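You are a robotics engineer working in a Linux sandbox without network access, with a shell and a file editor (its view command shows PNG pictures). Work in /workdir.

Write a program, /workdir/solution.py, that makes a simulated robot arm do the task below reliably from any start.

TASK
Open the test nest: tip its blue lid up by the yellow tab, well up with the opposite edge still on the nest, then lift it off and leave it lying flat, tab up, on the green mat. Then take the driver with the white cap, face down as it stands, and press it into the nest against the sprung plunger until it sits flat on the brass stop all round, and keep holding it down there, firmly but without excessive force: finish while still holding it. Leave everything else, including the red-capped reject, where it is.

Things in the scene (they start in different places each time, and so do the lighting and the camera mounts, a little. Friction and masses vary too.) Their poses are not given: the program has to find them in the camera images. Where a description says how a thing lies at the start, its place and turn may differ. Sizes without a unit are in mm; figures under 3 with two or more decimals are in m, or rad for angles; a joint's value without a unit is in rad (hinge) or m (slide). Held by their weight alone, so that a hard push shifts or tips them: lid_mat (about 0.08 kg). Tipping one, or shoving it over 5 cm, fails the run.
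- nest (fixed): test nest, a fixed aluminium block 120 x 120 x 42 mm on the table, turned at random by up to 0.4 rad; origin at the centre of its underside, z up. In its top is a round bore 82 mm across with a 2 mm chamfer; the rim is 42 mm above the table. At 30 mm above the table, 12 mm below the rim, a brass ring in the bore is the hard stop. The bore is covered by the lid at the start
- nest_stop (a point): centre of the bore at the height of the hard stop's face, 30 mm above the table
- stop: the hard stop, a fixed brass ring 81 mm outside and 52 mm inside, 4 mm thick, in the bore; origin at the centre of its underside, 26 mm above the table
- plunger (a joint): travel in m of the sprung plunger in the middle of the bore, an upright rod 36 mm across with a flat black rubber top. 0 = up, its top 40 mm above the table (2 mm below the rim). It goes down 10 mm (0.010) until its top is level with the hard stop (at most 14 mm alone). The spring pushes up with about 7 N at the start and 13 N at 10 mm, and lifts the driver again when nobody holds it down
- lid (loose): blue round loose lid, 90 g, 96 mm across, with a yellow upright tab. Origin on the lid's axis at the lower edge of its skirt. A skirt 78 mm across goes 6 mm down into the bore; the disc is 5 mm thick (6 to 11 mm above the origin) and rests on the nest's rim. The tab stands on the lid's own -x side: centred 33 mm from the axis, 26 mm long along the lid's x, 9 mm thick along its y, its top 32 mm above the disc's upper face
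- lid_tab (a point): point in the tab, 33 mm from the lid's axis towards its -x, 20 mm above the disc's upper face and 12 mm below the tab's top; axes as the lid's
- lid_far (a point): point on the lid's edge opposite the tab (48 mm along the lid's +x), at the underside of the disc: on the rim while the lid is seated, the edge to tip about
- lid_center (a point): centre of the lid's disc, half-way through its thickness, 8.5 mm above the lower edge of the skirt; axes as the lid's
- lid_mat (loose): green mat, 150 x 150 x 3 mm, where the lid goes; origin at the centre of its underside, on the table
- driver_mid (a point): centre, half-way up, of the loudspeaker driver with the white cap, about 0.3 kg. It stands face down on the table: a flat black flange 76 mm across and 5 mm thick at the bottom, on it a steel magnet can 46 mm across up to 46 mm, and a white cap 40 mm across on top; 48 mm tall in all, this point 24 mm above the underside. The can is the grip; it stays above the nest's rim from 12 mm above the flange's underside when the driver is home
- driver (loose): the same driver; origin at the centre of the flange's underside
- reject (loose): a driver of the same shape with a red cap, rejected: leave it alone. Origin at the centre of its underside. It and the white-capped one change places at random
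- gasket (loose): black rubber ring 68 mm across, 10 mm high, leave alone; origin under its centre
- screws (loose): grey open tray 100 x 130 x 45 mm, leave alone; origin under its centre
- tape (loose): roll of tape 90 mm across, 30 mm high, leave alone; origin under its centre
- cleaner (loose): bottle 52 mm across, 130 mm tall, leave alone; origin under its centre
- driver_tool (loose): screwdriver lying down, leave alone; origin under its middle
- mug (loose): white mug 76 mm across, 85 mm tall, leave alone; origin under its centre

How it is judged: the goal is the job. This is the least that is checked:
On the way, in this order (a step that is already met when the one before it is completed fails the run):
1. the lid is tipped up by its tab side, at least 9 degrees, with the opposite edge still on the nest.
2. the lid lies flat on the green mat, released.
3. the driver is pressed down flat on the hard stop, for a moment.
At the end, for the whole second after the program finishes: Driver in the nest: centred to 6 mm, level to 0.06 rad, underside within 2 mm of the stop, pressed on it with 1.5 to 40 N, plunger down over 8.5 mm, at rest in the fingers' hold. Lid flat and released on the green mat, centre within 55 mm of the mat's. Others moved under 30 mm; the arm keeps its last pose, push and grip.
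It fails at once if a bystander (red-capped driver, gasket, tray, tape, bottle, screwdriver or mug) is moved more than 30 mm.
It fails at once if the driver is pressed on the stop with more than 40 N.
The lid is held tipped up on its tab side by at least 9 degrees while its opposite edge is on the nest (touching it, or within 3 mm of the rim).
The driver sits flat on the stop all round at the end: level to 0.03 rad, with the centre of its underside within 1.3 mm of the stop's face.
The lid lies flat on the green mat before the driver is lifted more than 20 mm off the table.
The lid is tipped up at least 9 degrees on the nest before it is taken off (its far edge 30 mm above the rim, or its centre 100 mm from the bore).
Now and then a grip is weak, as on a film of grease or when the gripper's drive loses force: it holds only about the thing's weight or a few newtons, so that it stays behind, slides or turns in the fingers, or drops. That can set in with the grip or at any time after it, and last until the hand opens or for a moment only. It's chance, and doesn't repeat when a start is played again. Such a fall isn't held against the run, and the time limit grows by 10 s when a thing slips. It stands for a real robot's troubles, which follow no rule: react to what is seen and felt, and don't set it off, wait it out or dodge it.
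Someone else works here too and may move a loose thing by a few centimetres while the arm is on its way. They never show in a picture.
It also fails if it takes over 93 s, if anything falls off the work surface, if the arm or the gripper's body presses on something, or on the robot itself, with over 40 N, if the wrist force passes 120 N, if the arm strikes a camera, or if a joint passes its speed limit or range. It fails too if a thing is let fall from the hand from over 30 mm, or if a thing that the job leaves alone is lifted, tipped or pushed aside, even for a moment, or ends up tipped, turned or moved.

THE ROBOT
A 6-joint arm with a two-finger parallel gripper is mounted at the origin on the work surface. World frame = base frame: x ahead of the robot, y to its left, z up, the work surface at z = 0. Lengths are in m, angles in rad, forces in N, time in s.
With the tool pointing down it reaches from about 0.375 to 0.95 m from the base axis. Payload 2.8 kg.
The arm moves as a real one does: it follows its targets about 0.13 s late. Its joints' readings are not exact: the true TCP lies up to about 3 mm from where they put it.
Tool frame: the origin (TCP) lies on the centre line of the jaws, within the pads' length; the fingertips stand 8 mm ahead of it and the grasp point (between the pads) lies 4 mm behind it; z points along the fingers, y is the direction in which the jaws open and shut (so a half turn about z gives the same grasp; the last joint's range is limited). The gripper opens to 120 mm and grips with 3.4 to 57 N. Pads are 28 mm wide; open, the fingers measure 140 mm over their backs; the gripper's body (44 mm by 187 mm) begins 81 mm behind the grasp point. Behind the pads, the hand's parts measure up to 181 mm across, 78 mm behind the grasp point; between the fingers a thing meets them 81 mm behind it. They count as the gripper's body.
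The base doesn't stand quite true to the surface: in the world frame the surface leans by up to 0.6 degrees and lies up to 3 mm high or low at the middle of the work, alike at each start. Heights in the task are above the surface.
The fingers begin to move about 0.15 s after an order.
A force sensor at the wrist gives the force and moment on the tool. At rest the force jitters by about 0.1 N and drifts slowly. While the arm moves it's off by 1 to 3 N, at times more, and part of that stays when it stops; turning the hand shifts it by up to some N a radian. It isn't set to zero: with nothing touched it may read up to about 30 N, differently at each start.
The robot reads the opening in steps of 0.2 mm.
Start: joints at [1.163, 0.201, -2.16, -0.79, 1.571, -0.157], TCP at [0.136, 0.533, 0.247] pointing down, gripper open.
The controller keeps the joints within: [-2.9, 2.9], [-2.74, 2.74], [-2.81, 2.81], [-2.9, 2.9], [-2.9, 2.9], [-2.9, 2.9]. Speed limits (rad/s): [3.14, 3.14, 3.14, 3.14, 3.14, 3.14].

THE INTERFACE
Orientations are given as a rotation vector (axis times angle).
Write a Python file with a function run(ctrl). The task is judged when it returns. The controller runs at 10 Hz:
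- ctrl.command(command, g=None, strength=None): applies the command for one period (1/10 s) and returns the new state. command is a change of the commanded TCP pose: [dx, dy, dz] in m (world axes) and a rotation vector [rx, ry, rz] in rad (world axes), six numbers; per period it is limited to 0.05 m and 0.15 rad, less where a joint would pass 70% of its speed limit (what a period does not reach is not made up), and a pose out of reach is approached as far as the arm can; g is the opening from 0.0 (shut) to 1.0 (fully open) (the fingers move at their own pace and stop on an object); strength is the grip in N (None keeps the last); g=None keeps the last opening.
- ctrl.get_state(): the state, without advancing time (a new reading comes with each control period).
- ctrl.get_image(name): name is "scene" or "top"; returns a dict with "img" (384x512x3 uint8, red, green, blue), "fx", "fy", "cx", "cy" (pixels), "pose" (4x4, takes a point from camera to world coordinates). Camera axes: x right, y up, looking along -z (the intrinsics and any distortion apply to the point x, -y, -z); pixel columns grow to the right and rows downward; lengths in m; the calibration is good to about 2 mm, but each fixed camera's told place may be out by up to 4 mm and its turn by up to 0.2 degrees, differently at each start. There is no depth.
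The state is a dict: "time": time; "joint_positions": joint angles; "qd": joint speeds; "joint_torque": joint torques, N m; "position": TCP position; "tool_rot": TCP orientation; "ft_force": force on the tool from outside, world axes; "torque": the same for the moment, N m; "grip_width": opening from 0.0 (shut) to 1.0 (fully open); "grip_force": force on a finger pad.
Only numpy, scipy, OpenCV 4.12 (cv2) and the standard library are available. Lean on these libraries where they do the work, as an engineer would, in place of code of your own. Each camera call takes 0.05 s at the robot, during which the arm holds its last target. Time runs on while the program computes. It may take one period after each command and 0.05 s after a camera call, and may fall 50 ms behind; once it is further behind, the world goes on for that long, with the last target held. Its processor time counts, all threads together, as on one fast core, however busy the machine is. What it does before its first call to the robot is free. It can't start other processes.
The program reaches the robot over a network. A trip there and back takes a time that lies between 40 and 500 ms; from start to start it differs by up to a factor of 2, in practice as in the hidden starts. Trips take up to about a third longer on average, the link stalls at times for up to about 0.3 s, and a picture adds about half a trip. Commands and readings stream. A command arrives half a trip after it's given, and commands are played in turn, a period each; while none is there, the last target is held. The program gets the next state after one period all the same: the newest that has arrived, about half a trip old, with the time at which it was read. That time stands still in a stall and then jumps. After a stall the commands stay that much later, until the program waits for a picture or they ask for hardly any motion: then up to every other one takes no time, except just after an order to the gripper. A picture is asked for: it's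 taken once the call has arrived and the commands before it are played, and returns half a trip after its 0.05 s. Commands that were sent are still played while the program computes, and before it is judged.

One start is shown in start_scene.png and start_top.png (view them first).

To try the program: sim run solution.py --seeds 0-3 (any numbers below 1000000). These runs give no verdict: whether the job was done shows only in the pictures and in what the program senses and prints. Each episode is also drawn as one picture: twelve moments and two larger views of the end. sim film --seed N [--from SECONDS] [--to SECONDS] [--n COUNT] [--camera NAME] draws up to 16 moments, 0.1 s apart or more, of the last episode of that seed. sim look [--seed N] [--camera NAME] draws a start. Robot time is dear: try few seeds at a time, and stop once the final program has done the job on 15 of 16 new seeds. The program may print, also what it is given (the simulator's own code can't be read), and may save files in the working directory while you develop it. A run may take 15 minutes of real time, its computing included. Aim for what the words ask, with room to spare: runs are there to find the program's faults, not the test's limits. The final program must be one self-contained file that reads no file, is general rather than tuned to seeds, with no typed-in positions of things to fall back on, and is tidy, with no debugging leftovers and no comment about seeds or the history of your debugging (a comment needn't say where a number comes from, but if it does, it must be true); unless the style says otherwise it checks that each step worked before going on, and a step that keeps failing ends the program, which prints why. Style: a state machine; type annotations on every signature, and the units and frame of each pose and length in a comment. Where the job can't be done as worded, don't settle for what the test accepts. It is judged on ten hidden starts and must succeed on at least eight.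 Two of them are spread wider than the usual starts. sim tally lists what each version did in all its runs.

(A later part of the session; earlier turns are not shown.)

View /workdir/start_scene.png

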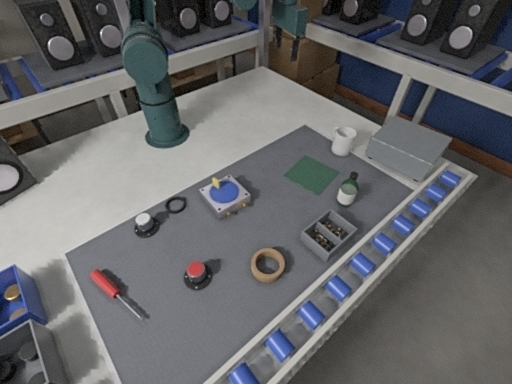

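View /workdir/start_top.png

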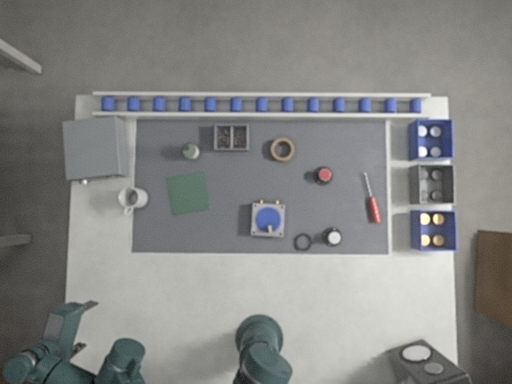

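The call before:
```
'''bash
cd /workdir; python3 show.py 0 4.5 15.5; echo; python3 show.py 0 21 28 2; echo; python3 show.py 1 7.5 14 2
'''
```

```text
GRIP_LI 4.6 [ 605.5 -112.8  175.8] e [ -3.4  -4.0 -46.3] ax [14 -4] F [ 2.9  4.7 -7.8] M [-919  533  -24] w40.0 g0
GRIP_LI 4.7 [ 607.1 -113.4  170.5] e [ -4.9  -3.4 -48.7] ax [17 -5] F [ 3.0  4.2 -7.6] M [-802  574  -14] w40.0 g0
GRIP_LI 4.8 [ 607.1 -113.6  157.4] e [ -4.9  -3.2 -38.4] ax [16 -5] F [ 2.5  3.8 -7.5] M [-726  438  -18] w40.0 g0
GRIP_LI 4.9 [ 605.8 -113.2  145.1] e [ -3.6  -3.6 -26.1] ax [12 -4] F [ 2.9  4.1 -8.1] M [-791  562  -16] w40.0 g0
GRIP_LI 5.0 [ 605.4 -113.2  134.2] e [ -3.2  -3.6 -15.2] ax [12 -4] F [ 3.1  4.4 -7.9] M [-851  578  -28] w40.0 g0
GRIP_LI 5.1 [ 604.3 -112.9  126.3] e [-2.1 -3.9 -7.3] ax [ 9 -3] F [ 2.9  4.1 -9.1] M [-784  544  -26] w40.0 g0
GRIP_LI 5.1 [ 604.3 -112.9  124.0] e [-2.1 -3.9 -5.0] ax [10 -3] F [ 2.4  4.3 -8.9] M [-833  436  -17] w40.0 g0
GRIP_LI 5.3 [ 604.6 -113.1  123.8] e [-2.4 -3.8 -4.8] ax [12 -4] F [ 2.8  4.2 -7.8] M [-821  514  -21] w40.0 g0
GRIP_LI 5.8 [ 604.1 -112.9  123.4] e [-1.9 -3.9 -4.4] ax [11 -3] F [ 3.1  4.2 -7.8] M [-807  579  -22] w40.0 g0
GRIP_LI 5.9 [ 604.0 -112.9  123.4] e [-1.9 -3.9 -4.4] ax [11 -3] F [ 2.8  4.4 -8.0] M [-859  517  -17] w40.0 g0
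GRIP_LI 6.0 [ 604.1 -112.9  123.2] e [-1.9 -3.9 -4.2] ax [11 -3] F [ 3.1  4.4 -7.7] M [-853  569  -17] w40.0 g0
GRIP_LI 6.1 [ 603.7 -112.8  122.7] e [-1.6 -4.0 -3.7] ax [10 -3] F [ 2.8  4.6 -8.3] M [-880  533  -13] w40.0 g0
GRIP_LI 6.2 [ 603.9 -112.9  122.8] e [-0.2 -0.0 -1.1] ax [10 -3] F [0.0 0.2 0.1] M [-32  -3   5] w40.0 g0
GRIP_LI 6.3 [ 603.9 -112.9  122.8] e [-0.2 -0.2 -4.0] ax [10 -3] F [-0.1 -0.2  0.1] M [23 -7  4] w40.0 g0
GRIP_LI 6.4 [ 603.8 -112.8  122.7] e [-0.3 -0.6 -8.6] ax [10 -3] F [-0.1  0.3 -0.2] M [-58 -29   0] w40.0 g0
GRIP_LI 6.5 [ 603.9 -112.8  122.5] e [ -0.6  -1.0 -14.5] ax [10 -3] F [-0.1  0.1  0.2] M [ -9 -26  -1] w40.0 g0
GRIP_LI 6.6 [ 604.1 -112.9  121.1] e [ -0.9  -1.4 -20.2] ax [10 -3] F [-0.1  0.3  0.3] M [-53 -26   0] w40.0 g0
GRIP_LI 6.7 [ 604.1 -113.1  117.9] e [ -1.1  -1.7 -24.6] ax [10 -3] F [0.0 0.1 0.4] M [ -8 -12  -5] w40.0 g0
GRIP_LI 6.8 [ 604.0 -113.8  112.5] e [ -1.2  -1.5 -26.7] ax [ 9 -3] F [0.1 0.1 0.3] M [-1 20 -1] w40.0 g0
GRIP_LI 6.9 [ 603.7 -114.3  106.0] e [ -1.1  -1.6 -27.3] ax [ 8 -2] F [-0.1  0.2  0.4] M [-51 -31   5] w40.0 g0
GRIP_LI 7.0 [ 603.4 -114.6   99.9] e [ -1.0  -1.7 -27.3] ax [ 6 -2] F [ 0.1 -0.2 -0.0] M [41 18 -6] w40.0 g0
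GRIP_LI 7.1 [ 602.7 -114.9   92.1] e [ -0.5  -1.6 -24.2] ax [ 4 -1] F [-0.4  0.3  0.7] M [-56 -66   8] w40.0 g0
GRIP_LI 7.2 [ 601.9 -115.2   83.6] e [  0.3  -1.5 -18.6] ax [1 0] F [ 0.1  0.8 -0.2] M [-169    2  -16] w40.0 g0
GRIP_LI 7.3 [ 601.0 -115.4   77.0] e [  1.2  -1.5 -13.0] ax [0 0] F [ 0.5  0.2 -0.0] M [-47  86 -28] w40.0 g0
GRIP_LI 7.4 [ 600.2 -115.4   72.0] e [ 2.0 -1.4 -8.0] ax [-2  0] F [-0.5  0.3 -0.0] M [ -71 -103   -9] w40.0 g0
GRIP_LI 7.5 [ 599.5 -115.6   66.6] e [ 2.7 -1.2 -2.6] ax [-4  1] F [-0.2  0.5 -0.3] M [-95 -15   6] w40.0 g0
GRIP_LI 7.6 [ 600.4 -116.1   64.6] e [ 1.8 -0.7 -0.6] ax [-2  0] F [-0.1  0.3 -0.7] M [-67 -34  -7] w40.0 g0
GRIP_LI 7.7 [ 601.4 -116.5   64.1] e [ 0.8 -0.3 -0.1] ax [0 0] F [ 0.1  0.5 -0.0] M [-103    8   -6] w40.0 g0
GRIP_LI 7.8 [ 601.9 -116.7   64.3] e [ 0.3 -0.1 -0.3] ax [0 0] F [-0.0  0.3  0.1] M [-73 -28  -5] w40.0 g0
GRIP_LI 7.9 [ 602.2 -116.8   64.4] e [ 0.0 -0.0 -0.4] ax [0 0] F [0.1 0.5 0.0] M [-99  11  -4] w40.0 g0
GRIP_LI 8.0 [ 602.3 -116.8   64.5] e [-0.1 -0.0 -0.5] ax [0 0] F [-0.1 -0.1 -0.1] M [  1 -36  -8] w40.0 g0
GRIP_LI 8.1 [ 602.3 -116.7   64.4] e [-0.2 -0.1 -0.4] ax [0 0] F [ 0.3  0.2 -0.4] M [-49  33   3] w40.0 g0
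GRIP_LI 8.2 [ 602.4 -116.7   64.4] e [-0.2 -0.1 -0.4] ax [0 0] F [0.3 0.3 0.1] M [-68  29   5] w40.0 g0
GRIP_LI 8.3 [ 602.4 -116.7   64.4] e [-0.2 -0.1 -0.4] ax [0 0] F [-0.0  0.4  0.3] M [-92 -27   4] w40.0 g0
GRIP_LI 8.4 [ 602.4 -116.7   64.4] e [-0.2 -0.1 -0.4] ax [0 0] F [-0.2  0.2  0.0] M [-44 -40   1] w40.0 g0
GRIP_LI 8.5 [ 602.4 -116.7   64.4] e [-0.2 -0.1 -0.4] ax [0 0] F [-0.1  0.2  0.1] M [-41   3   0] w40.0 g0
GRIP_LI 8.6 [ 602.4 -116.7   64.4] e [-0.2 -0.1 -0.4] ax [0 0] F [ 0.1 -0.1 -0.0] M [ 5 11 -2] w40.0 g0
GRIP_LI 8.7 [ 602.4 -116.7   64.4] e [-0.2 -0.1 -0.4] ax [0 0] F [-0.1 -0.1  0.1] M [ 33 -22 -18] w40.0 g0
GRIP_LI 8.8 [ 602.4 -116.7   64.4] e [-0.2 -0.1 -0.4] ax [0 0] F [-0.1 -0.0  0.1] M [14 -5  0] w28.4 g0
GRIP_LI 8.9 [ 602.4 -116.6   64.4] e [-0.3 -0.2 -0.4] ax [1 0] F [ 0.9  1.4 -0.1] M [-303   73  -17] w9.6 g1
GRIP_LI 9.0 [ 602.4 -116.8   64.4] e [-0.3 -0.1 -0.4] ax [0 0] F [-0.3 -0.3  0.2] M [ 25 -38   0] w9.0 g5
GRIP_LI 9.1 [ 602.4 -116.8   64.4] e [-0.2 -0.1 -0.4] ax [0 0] F [-0.2 -0.1  0.2] M [-49 -38  -2] w9.0 g5
GRIP_LI 9.2 [ 602.4 -116.8   64.4] e [-0.2 -0.1 -0.4] ax [0 0] F [-0.3 -0.5  0.2] M [ 47 -42  -6] w9.0 g5
GRIP_LI 9.3 [ 602.4 -116.8   64.4] e [-0.2 -0.1 -0.4] ax [0 0] F [-0.3 -0.1  0.1] M [-22 -41   3] w9.0 g5
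GRIP_LI 9.4 [ 602.4 -116.8   64.4] e [-0.3 -0.1 -0.4] ax [0 0] F [-0.2 -0.2  0.2] M [ -1 -20  -7] w9.0 g5
GRIP_LI 9.5 [ 602.4 -116.8   64.4] e [-0.3 -0.1 -0.4] ax [0 0] F [-0.2 -0.2  0.0] M [ -2 -28   0] w9.0 g5
GRIP_LI 9.6 [ 602.4 -116.8   64.4] e [-0.3 -0.2 -0.4] ax [0 0] F [-0.0 -0.3  0.1] M [31 12  7] w9.0 g5
GRIP_LI 9.7 [ 602.4 -116.8   64.4] e [-0.3 -0.2 -0.4] ax [0 0] F [-0.3 -0.3  0.1] M [ 33 -52   0] w9.0 g5
GRIP_LI 9.8 [ 602.4 -116.8   64.4] e [-0.3 -0.2 -0.4] ax [0 0] F [-0.2 -0.4  0.3] M [ 59 -18  -3] w9.0 g5
GRIP_LI 9.9 [ 602.4 -116.8   64.4] e [-0.3 -0.2 -0.4] ax [0 0] F [-0.1 -0.2  0.0] M [-5 -3  0] w9.0 g5
GRIP_LI 10.0 [ 602.4 -116.8   64.4] e [-0.3 -0.2 -0.4] ax [0 0] F [-0.2 -0.2 -0.3] M [-13 -16  -6] w8.8 g55
GRIP_LI 10.1 [ 602.4 -116.8   64.4] e [-0.3 -0.3 -0.4] ax [0 0] F [-0.1 -0.5  0.1] M [43 -8 10] w8.8 g55
GRIP_LI 10.2 [ 602.4 -116.8   64.4] e [-0.3 -0.3 -0.4] ax [0 0] F [-0.2 -0.4  0.4] M [ 16 -14  -3] w8.8 g55
GRIP_LI 10.3 [ 602.4 -116.8   64.4] e [-0.3 -0.3 -0.4] ax [0 0] F [-0.3 -0.4  0.3] M [ 30 -40  -7] w8.8 g55
GRIP_LI 10.4 [ 602.4 -116.8   64.4] e [-0.3 -0.3 -0.4] ax [0 0] F [-0.3 -0.3  0.2] M [18 -4  4] w8.8 g55
GRIP_LI 10.5 [ 602.4 -117.1   64.4] e [-0.3 -0.1 -0.4] ax [0 0] F [-0.1 -0.1  0.2] M [ 13 -13   9] w8.8 g55
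TIP_LID 10.6 [ 602.4 -117.2   64.4] e [-0.2  0.0 -0.5] ax [1 0] F [-0.3  0.1  0.5] M [-14 -54   7] w8.8 g55
TIP_LID 10.7 [ 602.3 -117.2   64.4] e [-0.2  0.1 -0.5] ax [0 0] F [-0.4 -0.2  0.1] M [ 54 -67  -2] w8.8 g55
TIP_LID 10.8 [ 602.3 -117.2   64.4] e [-0.1  0.0 -0.2] ax [1 0] F [-0.3 -0.1  0.4] M [  0 -44  11] w8.8 g55
TIP_LID 10.9 [ 602.3 -117.2   64.4] e [0.0 0.0 0.2] ax [1 0] F [0.1 0.0 0.3] M [-8 22  4] w8.8 g55
TIP_LID 11.0 [ 602.3 -117.2   64.4] e [ 0.3 -0.0  0.9] ax [0 0] F [-0.3  0.1  0.3] M [-17 -49  -2] w8.8 g55
TIP_LID 11.1 [ 603.0 -117.5   64.7] e [-0.1  0.2  1.5] ax [1 0] F [-1.0 -0.4 -0.8] M [  84 -125   -3] w8.8 g55
TIP_LID 11.2 [ 603.4 -117.6   64.7] e [-0.1  0.2  2.5] ax [0 0] F [-0.6  0.2 -1.1] M [ -38 -114  -14] w8.8 g55
TIP_LID 11.3 [ 603.6 -117.7   64.4] e [0.0 0.3 3.9] ax [-8  3] F [-8.2  2.4 13.7] M [-298 -944    0] w8.8 g55
TIP_LID 11.4 [ 603.9 -117.8   65.0] e [0.3 0.3 5.0] ax [-16   5] F [-8.9  3.6 14.8] M [ -290 -1004     9] w8.8 g55
TIP_LID 11.5 [ 604.2 -118.0   65.9] e [0.5 0.4 6.0] ax [-27   8] F [-9.4  4.0 15.8] M [ -190 -1149    52] w8.8 g55
TIP_LID 11.6 [ 604.5 -118.2   66.8] e [0.8 0.5 7.0] ax [-42  12] F [-8.7  4.6 15.6] M [ -126 -1108    96] w8.8 g55
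TIP_LID 11.7 [ 604.8 -118.3   67.8] e [1.2 0.5 8.0] ax [-55  16] F [-8.6  5.7 16.3] M [ -135 -1103   168] w8.8 g55
TIP_LID 11.8 [ 605.4 -118.5   69.5] e [1.3 0.6 8.3] ax [-75  21] F [-6.9  5.4 13.9] M [  -36 -1085   220] w8.8 g55
TIP_LID 11.9 [ 606.0 -118.7   71.0] e [1.6 0.7 8.9] ax [-93  24] F [-4.3  5.0 12.2] M [  -2 -834  198] w8.8 g55
TIP_LID 12.0 [ 606.6 -118.8   72.4] e [1.9 0.7 9.5] ax [-110   26] F [-3.5  4.4 10.0] M [  34 -878  211] w8.8 g55
TIP_LID 12.1 [ 607.4 -119.1   74.5] e [1.9 0.8 9.4] ax [-135   30] F [-1.6  4.0  8.0] M [   1 -810  189] w8.8 g55
TIP_LID 12.2 [ 608.2 -119.4   76.4] e [2.1 1.0 9.4] ax [-159   34] F [-0.5  3.7  6.8] M [ -57 -751  165] w8.8 g55
TIP_LID 12.3 [ 608.7 -119.7   77.8] e [2.5 1.1 9.9] ax [-176   36] F [-0.0  3.3  6.1] M [ -45 -718  117] w8.8 g55
TIP_LID 12.4 [ 609.6 -120.2   80.1] e [2.6 1.4 9.4] ax [-205   40] F [-0.2  2.8  5.7] M [-112 -824  102] w8.8 g55
TIP_LID 12.5 [ 609.9 -120.4   81.0] e [ 3.1  1.5 10.2] ax [-217   41] F [0.2 2.7 5.4] M [-140 -742   99] w8.8 g55
TIP_LID 12.6 [ 610.8 -121.1   83.6] e [3.1 2.1 8.9] ax [-250   45] F [0.2 1.3 3.8] M [ -90 -683   29] w8.8 g55
TIP_LID 12.7 [ 610.9 -121.7   85.2] e [3.6 2.6 8.6] ax [-269   47] F [0.3 0.2 1.7] M [ -68 -526  -25] w8.8 g55
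TIP_LID 12.8 [ 611.0 -121.9   87.5] e [4.3 2.7 7.3] ax [-294   50] F [-0.5 -0.1 -1.1] M [ -40 -372  -63] w8.8 g55
TIP_LID 12.9 [ 612.1 -122.2   90.5] e [3.7 2.9 4.9] ax [-310   52] F [-0.2 -0.4 -1.2] M [   5 -321  -74] w8.8 g55
TIP_LID 13.0 [ 613.6 -122.6   93.0] e [2.7 3.2 2.9] ax [-321   54] F [ 0.1 -0.8 -0.8] M [  78 -292 -106] w8.8 g55
TIP_LID 13.1 [ 614.1 -122.6   93.9] e [2.6 3.2 2.2] ax [-334   56] F [-0.1  0.2 -1.3] M [-105 -328  -49] w8.8 g55
TIP_LID 13.2 [ 614.4 -122.6   94.6] e [2.5 3.1 1.6] ax [-346   57] F [-0.2 -0.1 -1.1] M [ -60 -358  -70] w8.8 g55
TIP_LID 13.3 [ 615.6 -121.2   95.6] e [1.3 1.7 0.6] ax [-362   58] F [-0.3 -0.6 -1.2] M [  30 -397 -105] w8.8 g55
TIP_LID 13.4 [ 616.1 -120.4   96.0] e [0.8 1.0 0.2] ax [-370   58] F [-0.4 -0.2 -1.2] M [ -21 -422  -83] w8.8 g55
TIP_LID 13.5 [ 616.7 -119.8   96.4] e [ 0.2  0.4 -0.2] ax [-377   59] F [-0.5 -0.0 -1.0] M [ -72 -469  -74] w8.8 g55
TIP_LID 13.6 [ 617.0 -119.6   96.5] e [-0.0  0.1 -0.3] ax [-382   59] F [-0.4 -0.4 -1.4] M [  -1 -423 -110] w8.8 g55
TIP_LID 13.7 [ 617.0 -119.5   96.5] e [-0.1 -0.0 -0.3] ax [-383   59] F [-0.3 -0.3 -1.2] M [ -25 -412  -90] w8.8 g55
TIP_LID 13.8 [ 617.0 -119.4   96.5] e [-0.1 -0.0 -0.3] ax [-384   59] F [-0.6 -0.3 -1.1] M [  -4 -460  -91] w8.8 g55
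TIP_LID 13.9 [ 617.0 -119.4   96.6] e [-0.1 -0.0 -0.8] ax [-384   59] F [-0.5 -0.2 -1.1] M [ -51 -458  -88] w8.8 g55
TIP_LID 14.0 [ 617.0 -119.4   96.6] e [-0.1 -0.0 -1.4] ax [-384   59] F [-0.6 -0.1 -1.1] M [ -49 -470  -78] w8.8 g55
TIP_LID 14.1 [ 617.1 -119.5   96.6] e [-0.1 -0.0 -1.9] ax [-384   59] F [-0.3 -0.1 -1.2] M [ -50 -396  -77] w8.8 g55
TIP_LID 14.2 [ 617.1 -119.5   96.6] e [-0.1 -0.0 -2.4] ax [-384   59] F [-0.4 -0.3 -1.0] M [ -20 -440  -96] w8.8 g55
TIP_LID 14.3 [ 617.1 -119.5   96.4] e [-0.2 -0.0 -2.6] ax [-384   59] F [-0.0 -0.1 -1.0] M [ -62 -396  -63] w8.8 g55
TIP_LID 14.4 [ 616.5 -119.3   95.2] e [ 0.4 -0.2 -2.0] ax [-386   60] F [-0.2 -0.2 -1.3] M [ -38 -401  -86] w8.8 g55
TIP_LID 14.5 [ 616.5 -119.3   94.9] e [ 0.4 -0.2 -2.2] ax [-386   60] F [-0.3 -0.3 -0.7] M [ -33 -466  -91] w8.8 g55
TIP_LID 14.6 [ 616.2 -119.2   94.3] e [ 0.7 -0.3 -2.1] ax [-387   60] F [-0.3 -0.5 -1.2] M [  10 -431 -114] w8.8 g55
TIP_LID 14.7 [ 616.3 -119.2   94.0] e [ 0.6 -0.3 -2.3] ax [-387   60] F [-0.6 -0.2  0.1] M [ -29 -487  -84] w8.8 g55
TIP_LID 14.8 [ 616.9 -119.4   93.9] e [-0.0 -0.1 -2.7] ax [-385   59] F [-0.1  0.1  0.2] M [ -81 -432  -60] w8.8 g55
TIP_LID 14.9 [ 617.5 -119.6   93.7] e [-0.6  0.1 -3.0] ax [-384   59] F [-0.5 -0.4  0.9] M [   9 -500 -104] w8.8 g55
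TIP_LID 15.0 [ 618.0 -119.8   93.5] e [-1.1  0.3 -2.8] ax [-382   58] F [-1.0 -0.1  2.5] M [ -35 -614  -91] w8.8 g55
TIP_LID 15.1 [ 618.4 -119.9   93.3] e [-1.5  0.4 -2.6] ax [-381   58] F [-1.8  0.3  4.1] M [-104 -772  -67] w8.8 g55

LAY_LID 21.6 [387.7 192.7  95.5] e [-0.3 -0.1 -0.5] ax [0 0] F [-0.3  0.3 -1.0] M [-39 -39  -1] w8.8 g55
LAY_LID 21.7 [387.6 192.6  95.4] e [-0.2 -0.1 -0.4] ax [0 0] F [-0.2 -0.2 -1.1] M [60 -4 -2] w8.8 g55
LAY_LID 21.9 [387.6 192.6  95.4] e [-0.2 -0.1 -0.4] ax [0 0] F [ 0.1  0.1 -0.0] M [-8 16 -2] w8.8 g55
LAY_LID 22.1 [387.6 192.6  95.4] e [-0.2 -0.1 -0.9] ax [0 0] F [0.1 0.0 0.0] M [ -3  35 -10] w8.8 g55
LAY_LID 22.4 [387.6 192.6  95.4] e [-0.2 -0.1 -4.7] ax [0 0] F [ 0.1  0.3 -0.1] M [-68  30   2] w8.8 g55
LAY_LID 22.6 [387.1 192.5  94.4] e [  0.3   0.0 -10.7] ax [-1  0] F [ 0.2 -0.0  0.1] M [10 11 -5] w8.8 g55
LAY_LID 22.7 [386.3 192.3  91.3] e [  1.1   0.2 -17.0] ax [-4 -1] F [ 0.1 -0.3  0.3] M [51  8 -4] w8.8 g55
LAY_LID 22.9 [386.9 192.4  86.0] e [  0.5   0.1 -22.1] ax [-1  0] F [-0.5  0.2  0.6] M [-59 -76  -2] w8.8 g55
LAY_LID 23.1 [387.5 192.6  76.9] e [ -0.2  -0.1 -23.1] ax [0 0] F [-0.3  0.0  0.8] M [  2 -62   0] w8.8 g55
LAY_LID 23.3 [387.6 192.6  66.3] e [ -0.2  -0.1 -20.9] ax [0 0] F [0.0 0.3 0.3] M [-56  21  -4] w8.8 g55
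LAY_LID 23.5 [387.6 192.6  57.0] e [ -0.2  -0.1 -17.1] ax [0 0] F [-0.2  0.7  0.1] M [-129  -34   -6] w8.8 g55
LAY_LID 23.7 [387.6 192.6  47.1] e [-0.2 -0.1 -9.1] ax [0 0] F [0.0 0.1 0.1] M [-23   6  -3] w8.8 g55
LAY_LID 23.9 [387.6 192.6  41.3] e [-0.2 -0.1 -3.3] ax [0 0] F [ 0.3  0.0 -0.2] M [ 1 75  1] w8.8 g55
LAY_LID 24.1 [387.5 192.6  39.2] e [-0.2 -0.1 -1.2] ax [0 0] F [-0.1 -0.0 -0.4] M [  3 -13   0] w8.8 g55
LAY_LID 24.3 [387.6 192.7  38.5] e [-0.3 -0.1 -0.5] ax [0 0] F [ 0.1  0.0 -0.0] M [-13  22  -3] w8.8 g55
LAY_LID 24.5 [387.6 192.7  38.5] e [-0.3 -0.1 -1.0] ax [0 0] F [ 0.1 -0.3  0.0] M [65 26 -5] w8.8 g55
LAY_LID 24.8 [387.6 192.6  38.4] e [-0.2 -0.1 -1.9] ax [0 0] F [-0.0 -0.1  0.1] M [19  4  2] w8.8 g55
LAY_LID 24.9 [387.4 192.6  38.0] e [-0.0 -0.1 -2.5] ax [0 0] F [-0.2 -0.0  0.2] M [ -3 -30  -9] w8.8 g55
LAY_LID 25.1 [387.8 192.7  36.9] e [-0.4 -0.1 -2.4] ax [1 0] F [ 0.2 -0.0  0.1] M [ 12  44 -10] w8.8 g55
LAY_LID 25.3 [387.6 192.6  35.8] e [-0.2 -0.1 -2.3] ax [0 0] F [-0.2  0.0 -0.0] M [ -6 -25  -7] w8.8 g55
LAY_LID 25.5 [387.6 192.6  34.8] e [-0.2 -0.1 -2.3] ax [0 0] F [ 0.0 -0.1  0.3] M [22 13 -7] w8.8 g55
LAY_LID 25.7 [387.5 192.6  33.9] e [-0.2 -0.1 -2.4] ax [0 0] F [-0.2 -0.1  0.6] M [ 35 -44 -12] w8.8 g55
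LAY_LID 25.8 [387.6 192.6  33.6] e [-0.2 -0.1 -3.1] ax [0 0] F [0.1 0.2 0.5] M [-51  37 -12] w8.8 g55
LAY_LID 26.1 [387.5 192.5  31.9] e [-0.1  0.1 -1.9] ax [0 0] F [ 0.0 -0.5  0.3] M [94 12 -5] w8.8 g55
LAY_LID 26.4 [388.0 192.6  31.7] e [-0.6 -0.1 -2.7] ax [2 0] F [-1.1 -0.5  5.3] M [ 21  68 -16] w8.8 g55
LAY_LID 26.6 [388.9 192.9  31.6] e [-1.5 -0.3 -2.6] ax [6 1] F [-2.5 -0.8 11.9] M [ -5  94 -14] w8.8 g55
LAY_LID 26.7 [389.6 193.0  31.6] e [-2.2 -0.5 -2.6] ax [8 1] F [-3.5 -0.8 16.1] M [-83  99 -39] w8.8 g55
LAY_LID 26.9 [389.6 193.0  31.6] e [-2.2 -0.5 -2.6] ax [8 1] F [-3.4 -1.0 16.2] M [-52 105 -34] w8.8 g55
LAY_LID 27.1 [388.2 192.7  29.9] e [-0.8 -0.2 -0.9] ax [3 0] F [-0.1 -0.0  0.7] M [ 9  2 -9] w38.8 g0
LAY_LID 27.4 [388.4 192.7  30.0] e [-1.1 -0.1 -1.0] ax [4 0] F [ 0.4 -0.1  0.6] M [19 41 -4] w40.0 g0
LAY_LID 27.6 [388.0 192.6  29.7] e [-0.6 -0.0  9.7] ax [2 0] F [-0.0  0.1  0.8] M [-21 -30  -2] w40.0 g0
LAY_LID 27.7 [387.7 192.5  29.4] e [-0.3  0.0 33.2] ax [1 0] F [-0.1  0.1  1.5] M [-29 -64  -2] w40.0 g0
LAY_LID 27.9 [389.4 192.9  37.0] e [-2.0 -0.3 44.3] ax [0 0] F [-0.2 -0.9  0.5] M [188 -99   9] w40.0 g0

GRIP_LI 7.5 [542.9 126.8  64.5] e [-0.2 -0.0 -0.5] ax [0 0] F [-0.1 -0.2 -0.0] M [ 21 -31 -19] w40.0 g0
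GRIP_LI 7.7 [542.7 126.8  63.9] e [ 0.0 -0.0  0.1] ax [0 0] F [0.0 0.0 0.2] M [-6 -8  1] w33.9 g0
GRIP_LI 7.9 [542.6 126.7  63.9] e [0.1 0.1 0.1] ax [0 0] F [ 0.1 -0.0 -0.0] M [22 31  4] w9.0 g5
GRIP_LI 8.1 [542.6 126.7  63.9] e [0.1 0.1 0.1] ax [0 0] F [ 0.2 -0.1 -0.1] M [48 37  0] w9.0 g5
GRIP_LI 8.3 [542.7 126.7  63.9] e [0.1 0.0 0.1] ax [0 0] F [ 0.4 -0.3 -0.1] M [76 96 -3] w9.0 g5
GRIP_LI 8.5 [542.6 126.7  63.9] e [0.1 0.0 0.1] ax [0 0] F [ 0.0 -0.1 -0.2] M [ 23  -3 -17] w9.0 g5
GRIP_LI 8.7 [542.6 126.7  63.9] e [0.1 0.0 0.1] ax [0 0] F [-0.0 -0.1 -0.2] M [ 29  -2 -11] w9.0 g5
GRIP_LI 8.9 [542.7 126.7  63.9] e [ 0.1 -0.0  0.1] ax [0 0] F [-0.0 -0.3 -0.1] M [ 51 -13   7] w8.8 g55
GRIP_LI 9.1 [542.7 126.7  63.9] e [ 0.1 -0.0  0.1] ax [0 0] F [ 0.2 -0.0 -0.0] M [18 45 -5] w8.8 g55
GRIP_LI 9.3 [542.7 126.7  63.9] e [ 0.1 -0.0  0.1] ax [0 0] F [-0.1 -0.2  0.1] M [ 57 -16   8] w8.8 g55
TIP_LID 9.5 [542.7 126.7  63.9] e [ 0.1 -0.1 -0.0] ax [0 0] F [ 0.2  0.0 -0.1] M [14 12  0] w8.8 g55
TIP_LID 9.7 [542.7 126.3  63.9] e [0.1 0.3 0.2] ax [0 0] F [-0.0  0.2  0.1] M [ 8 17  6] w8.8 g55
TIP_LID 9.9 [542.9 126.3  63.9] e [0.3 0.5 1.3] ax [0 0] F [-0.4  0.1 -0.6] M [-26 -37 -10] w8.8 g55
TIP_LID 10.1 [544.3 126.1  64.0] e [-0.5  0.8  3.1] ax [-7 -2] F [-1.8 -0.0  6.7] M [ 182 -549   26] w8.8 g55
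TIP_LID 10.3 [545.2 125.7  65.7] e [-0.5  1.5  4.6] ax [-27  -6] F [-1.3  0.8  6.1] M [ 217 -545   88] w8.8 g55
TIP_LID 10.5 [546.3 124.7  68.0] e [-0.5  2.8  6.0] ax [-55 -12] F [-0.4  1.6  4.4] M [ 196 -518  122] w8.8 g55
TIP_LID 10.7 [547.1 124.6  71.1] e [0.2 3.3 6.7] ax [-91 -23] F [0.5 1.4 3.5] M [ 158 -387   78] w8.8 g55
TIP_LID 10.9 [548.2 124.6  74.5] e [0.7 3.7 7.0] ax [-132  -34] F [0.6 1.5 3.4] M [  62 -421   64] w8.8 g55
TIP_LID 11.1 [549.6 124.8  78.1] e [1.1 4.0 7.0] ax [-175  -47] F [0.7 0.8 2.5] M [ 112 -410   43] w8.8 g55
TIP_LID 11.3 [551.2 125.2  81.4] e [1.3 4.2 6.9] ax [-217  -59] F [0.7 1.1 2.9] M [  43 -508   61] w8.8 g55
TIP_LID 11.5 [553.1 125.6  84.8] e [1.1 4.2 6.2] ax [-261  -71] F [0.4 0.4 3.1] M [ 183 -615   21] w8.8 g55
TIP_LID 11.7 [554.3 125.8  87.7] e [1.3 4.4 5.5] ax [-296  -81] F [ 0.4 -0.3  1.5] M [ 176 -483  -24] w8.8 g55
TIP_LID 11.9 [555.1 126.1  91.4] e [1.5 4.4 3.2] ax [-330  -91] F [ 0.0 -0.4 -0.9] M [ 115 -250  -25] w8.8 g55
TIP_LID 12.1 [557.2 128.2  95.3] e [-0.1  2.4 -0.4] ax [-349  -98] F [ 0.1 -0.0 -0.8] M [  66 -285    4] w8.8 g55
TIP_LID 12.3 [557.0 130.0  95.3] e [ 0.1  0.7 -0.3] ax [-367 -104] F [ 0.1 -0.4 -1.0] M [ 119 -254  -22] w8.8 g55
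TIP_LID 12.5 [557.2 130.5  95.1] e [-0.0  0.2 -0.2] ax [-373 -106] F [-0.2 -0.1 -0.7] M [  82 -359   -7] w8.8 g55
TIP_LID 12.7 [557.1 130.6  95.1] e [ 0.0  0.1 -0.2] ax [-374 -106] F [-0.2 -0.2 -0.4] M [  99 -387    3] w8.8 g55
TIP_LID 12.9 [557.2 130.6  95.2] e [-0.0  0.0 -1.2] ax [-374 -106] F [-0.1 -0.1 -0.6] M [  84 -344    6] w8.8 g55
TIP_LID 13.1 [557.0 130.6  94.6] e [ 0.2  0.1 -1.7] ax [-375 -106] F [-0.2  0.1 -0.3] M [  59 -381   17] w8.8 g55
TIP_LID 13.3 [556.8 130.6  93.9] e [ 0.3  0.1 -2.0] ax [-376 -106] F [-0.8  0.1  2.2] M [  59 -473   37] w8.8 g55
TIP_LID 13.5 [557.0 130.6  93.6] e [ 0.2  0.1 -1.7] ax [-376 -106] F [-2.3 -0.2  7.0] M [ 163 -772   34] w8.8 g55
```

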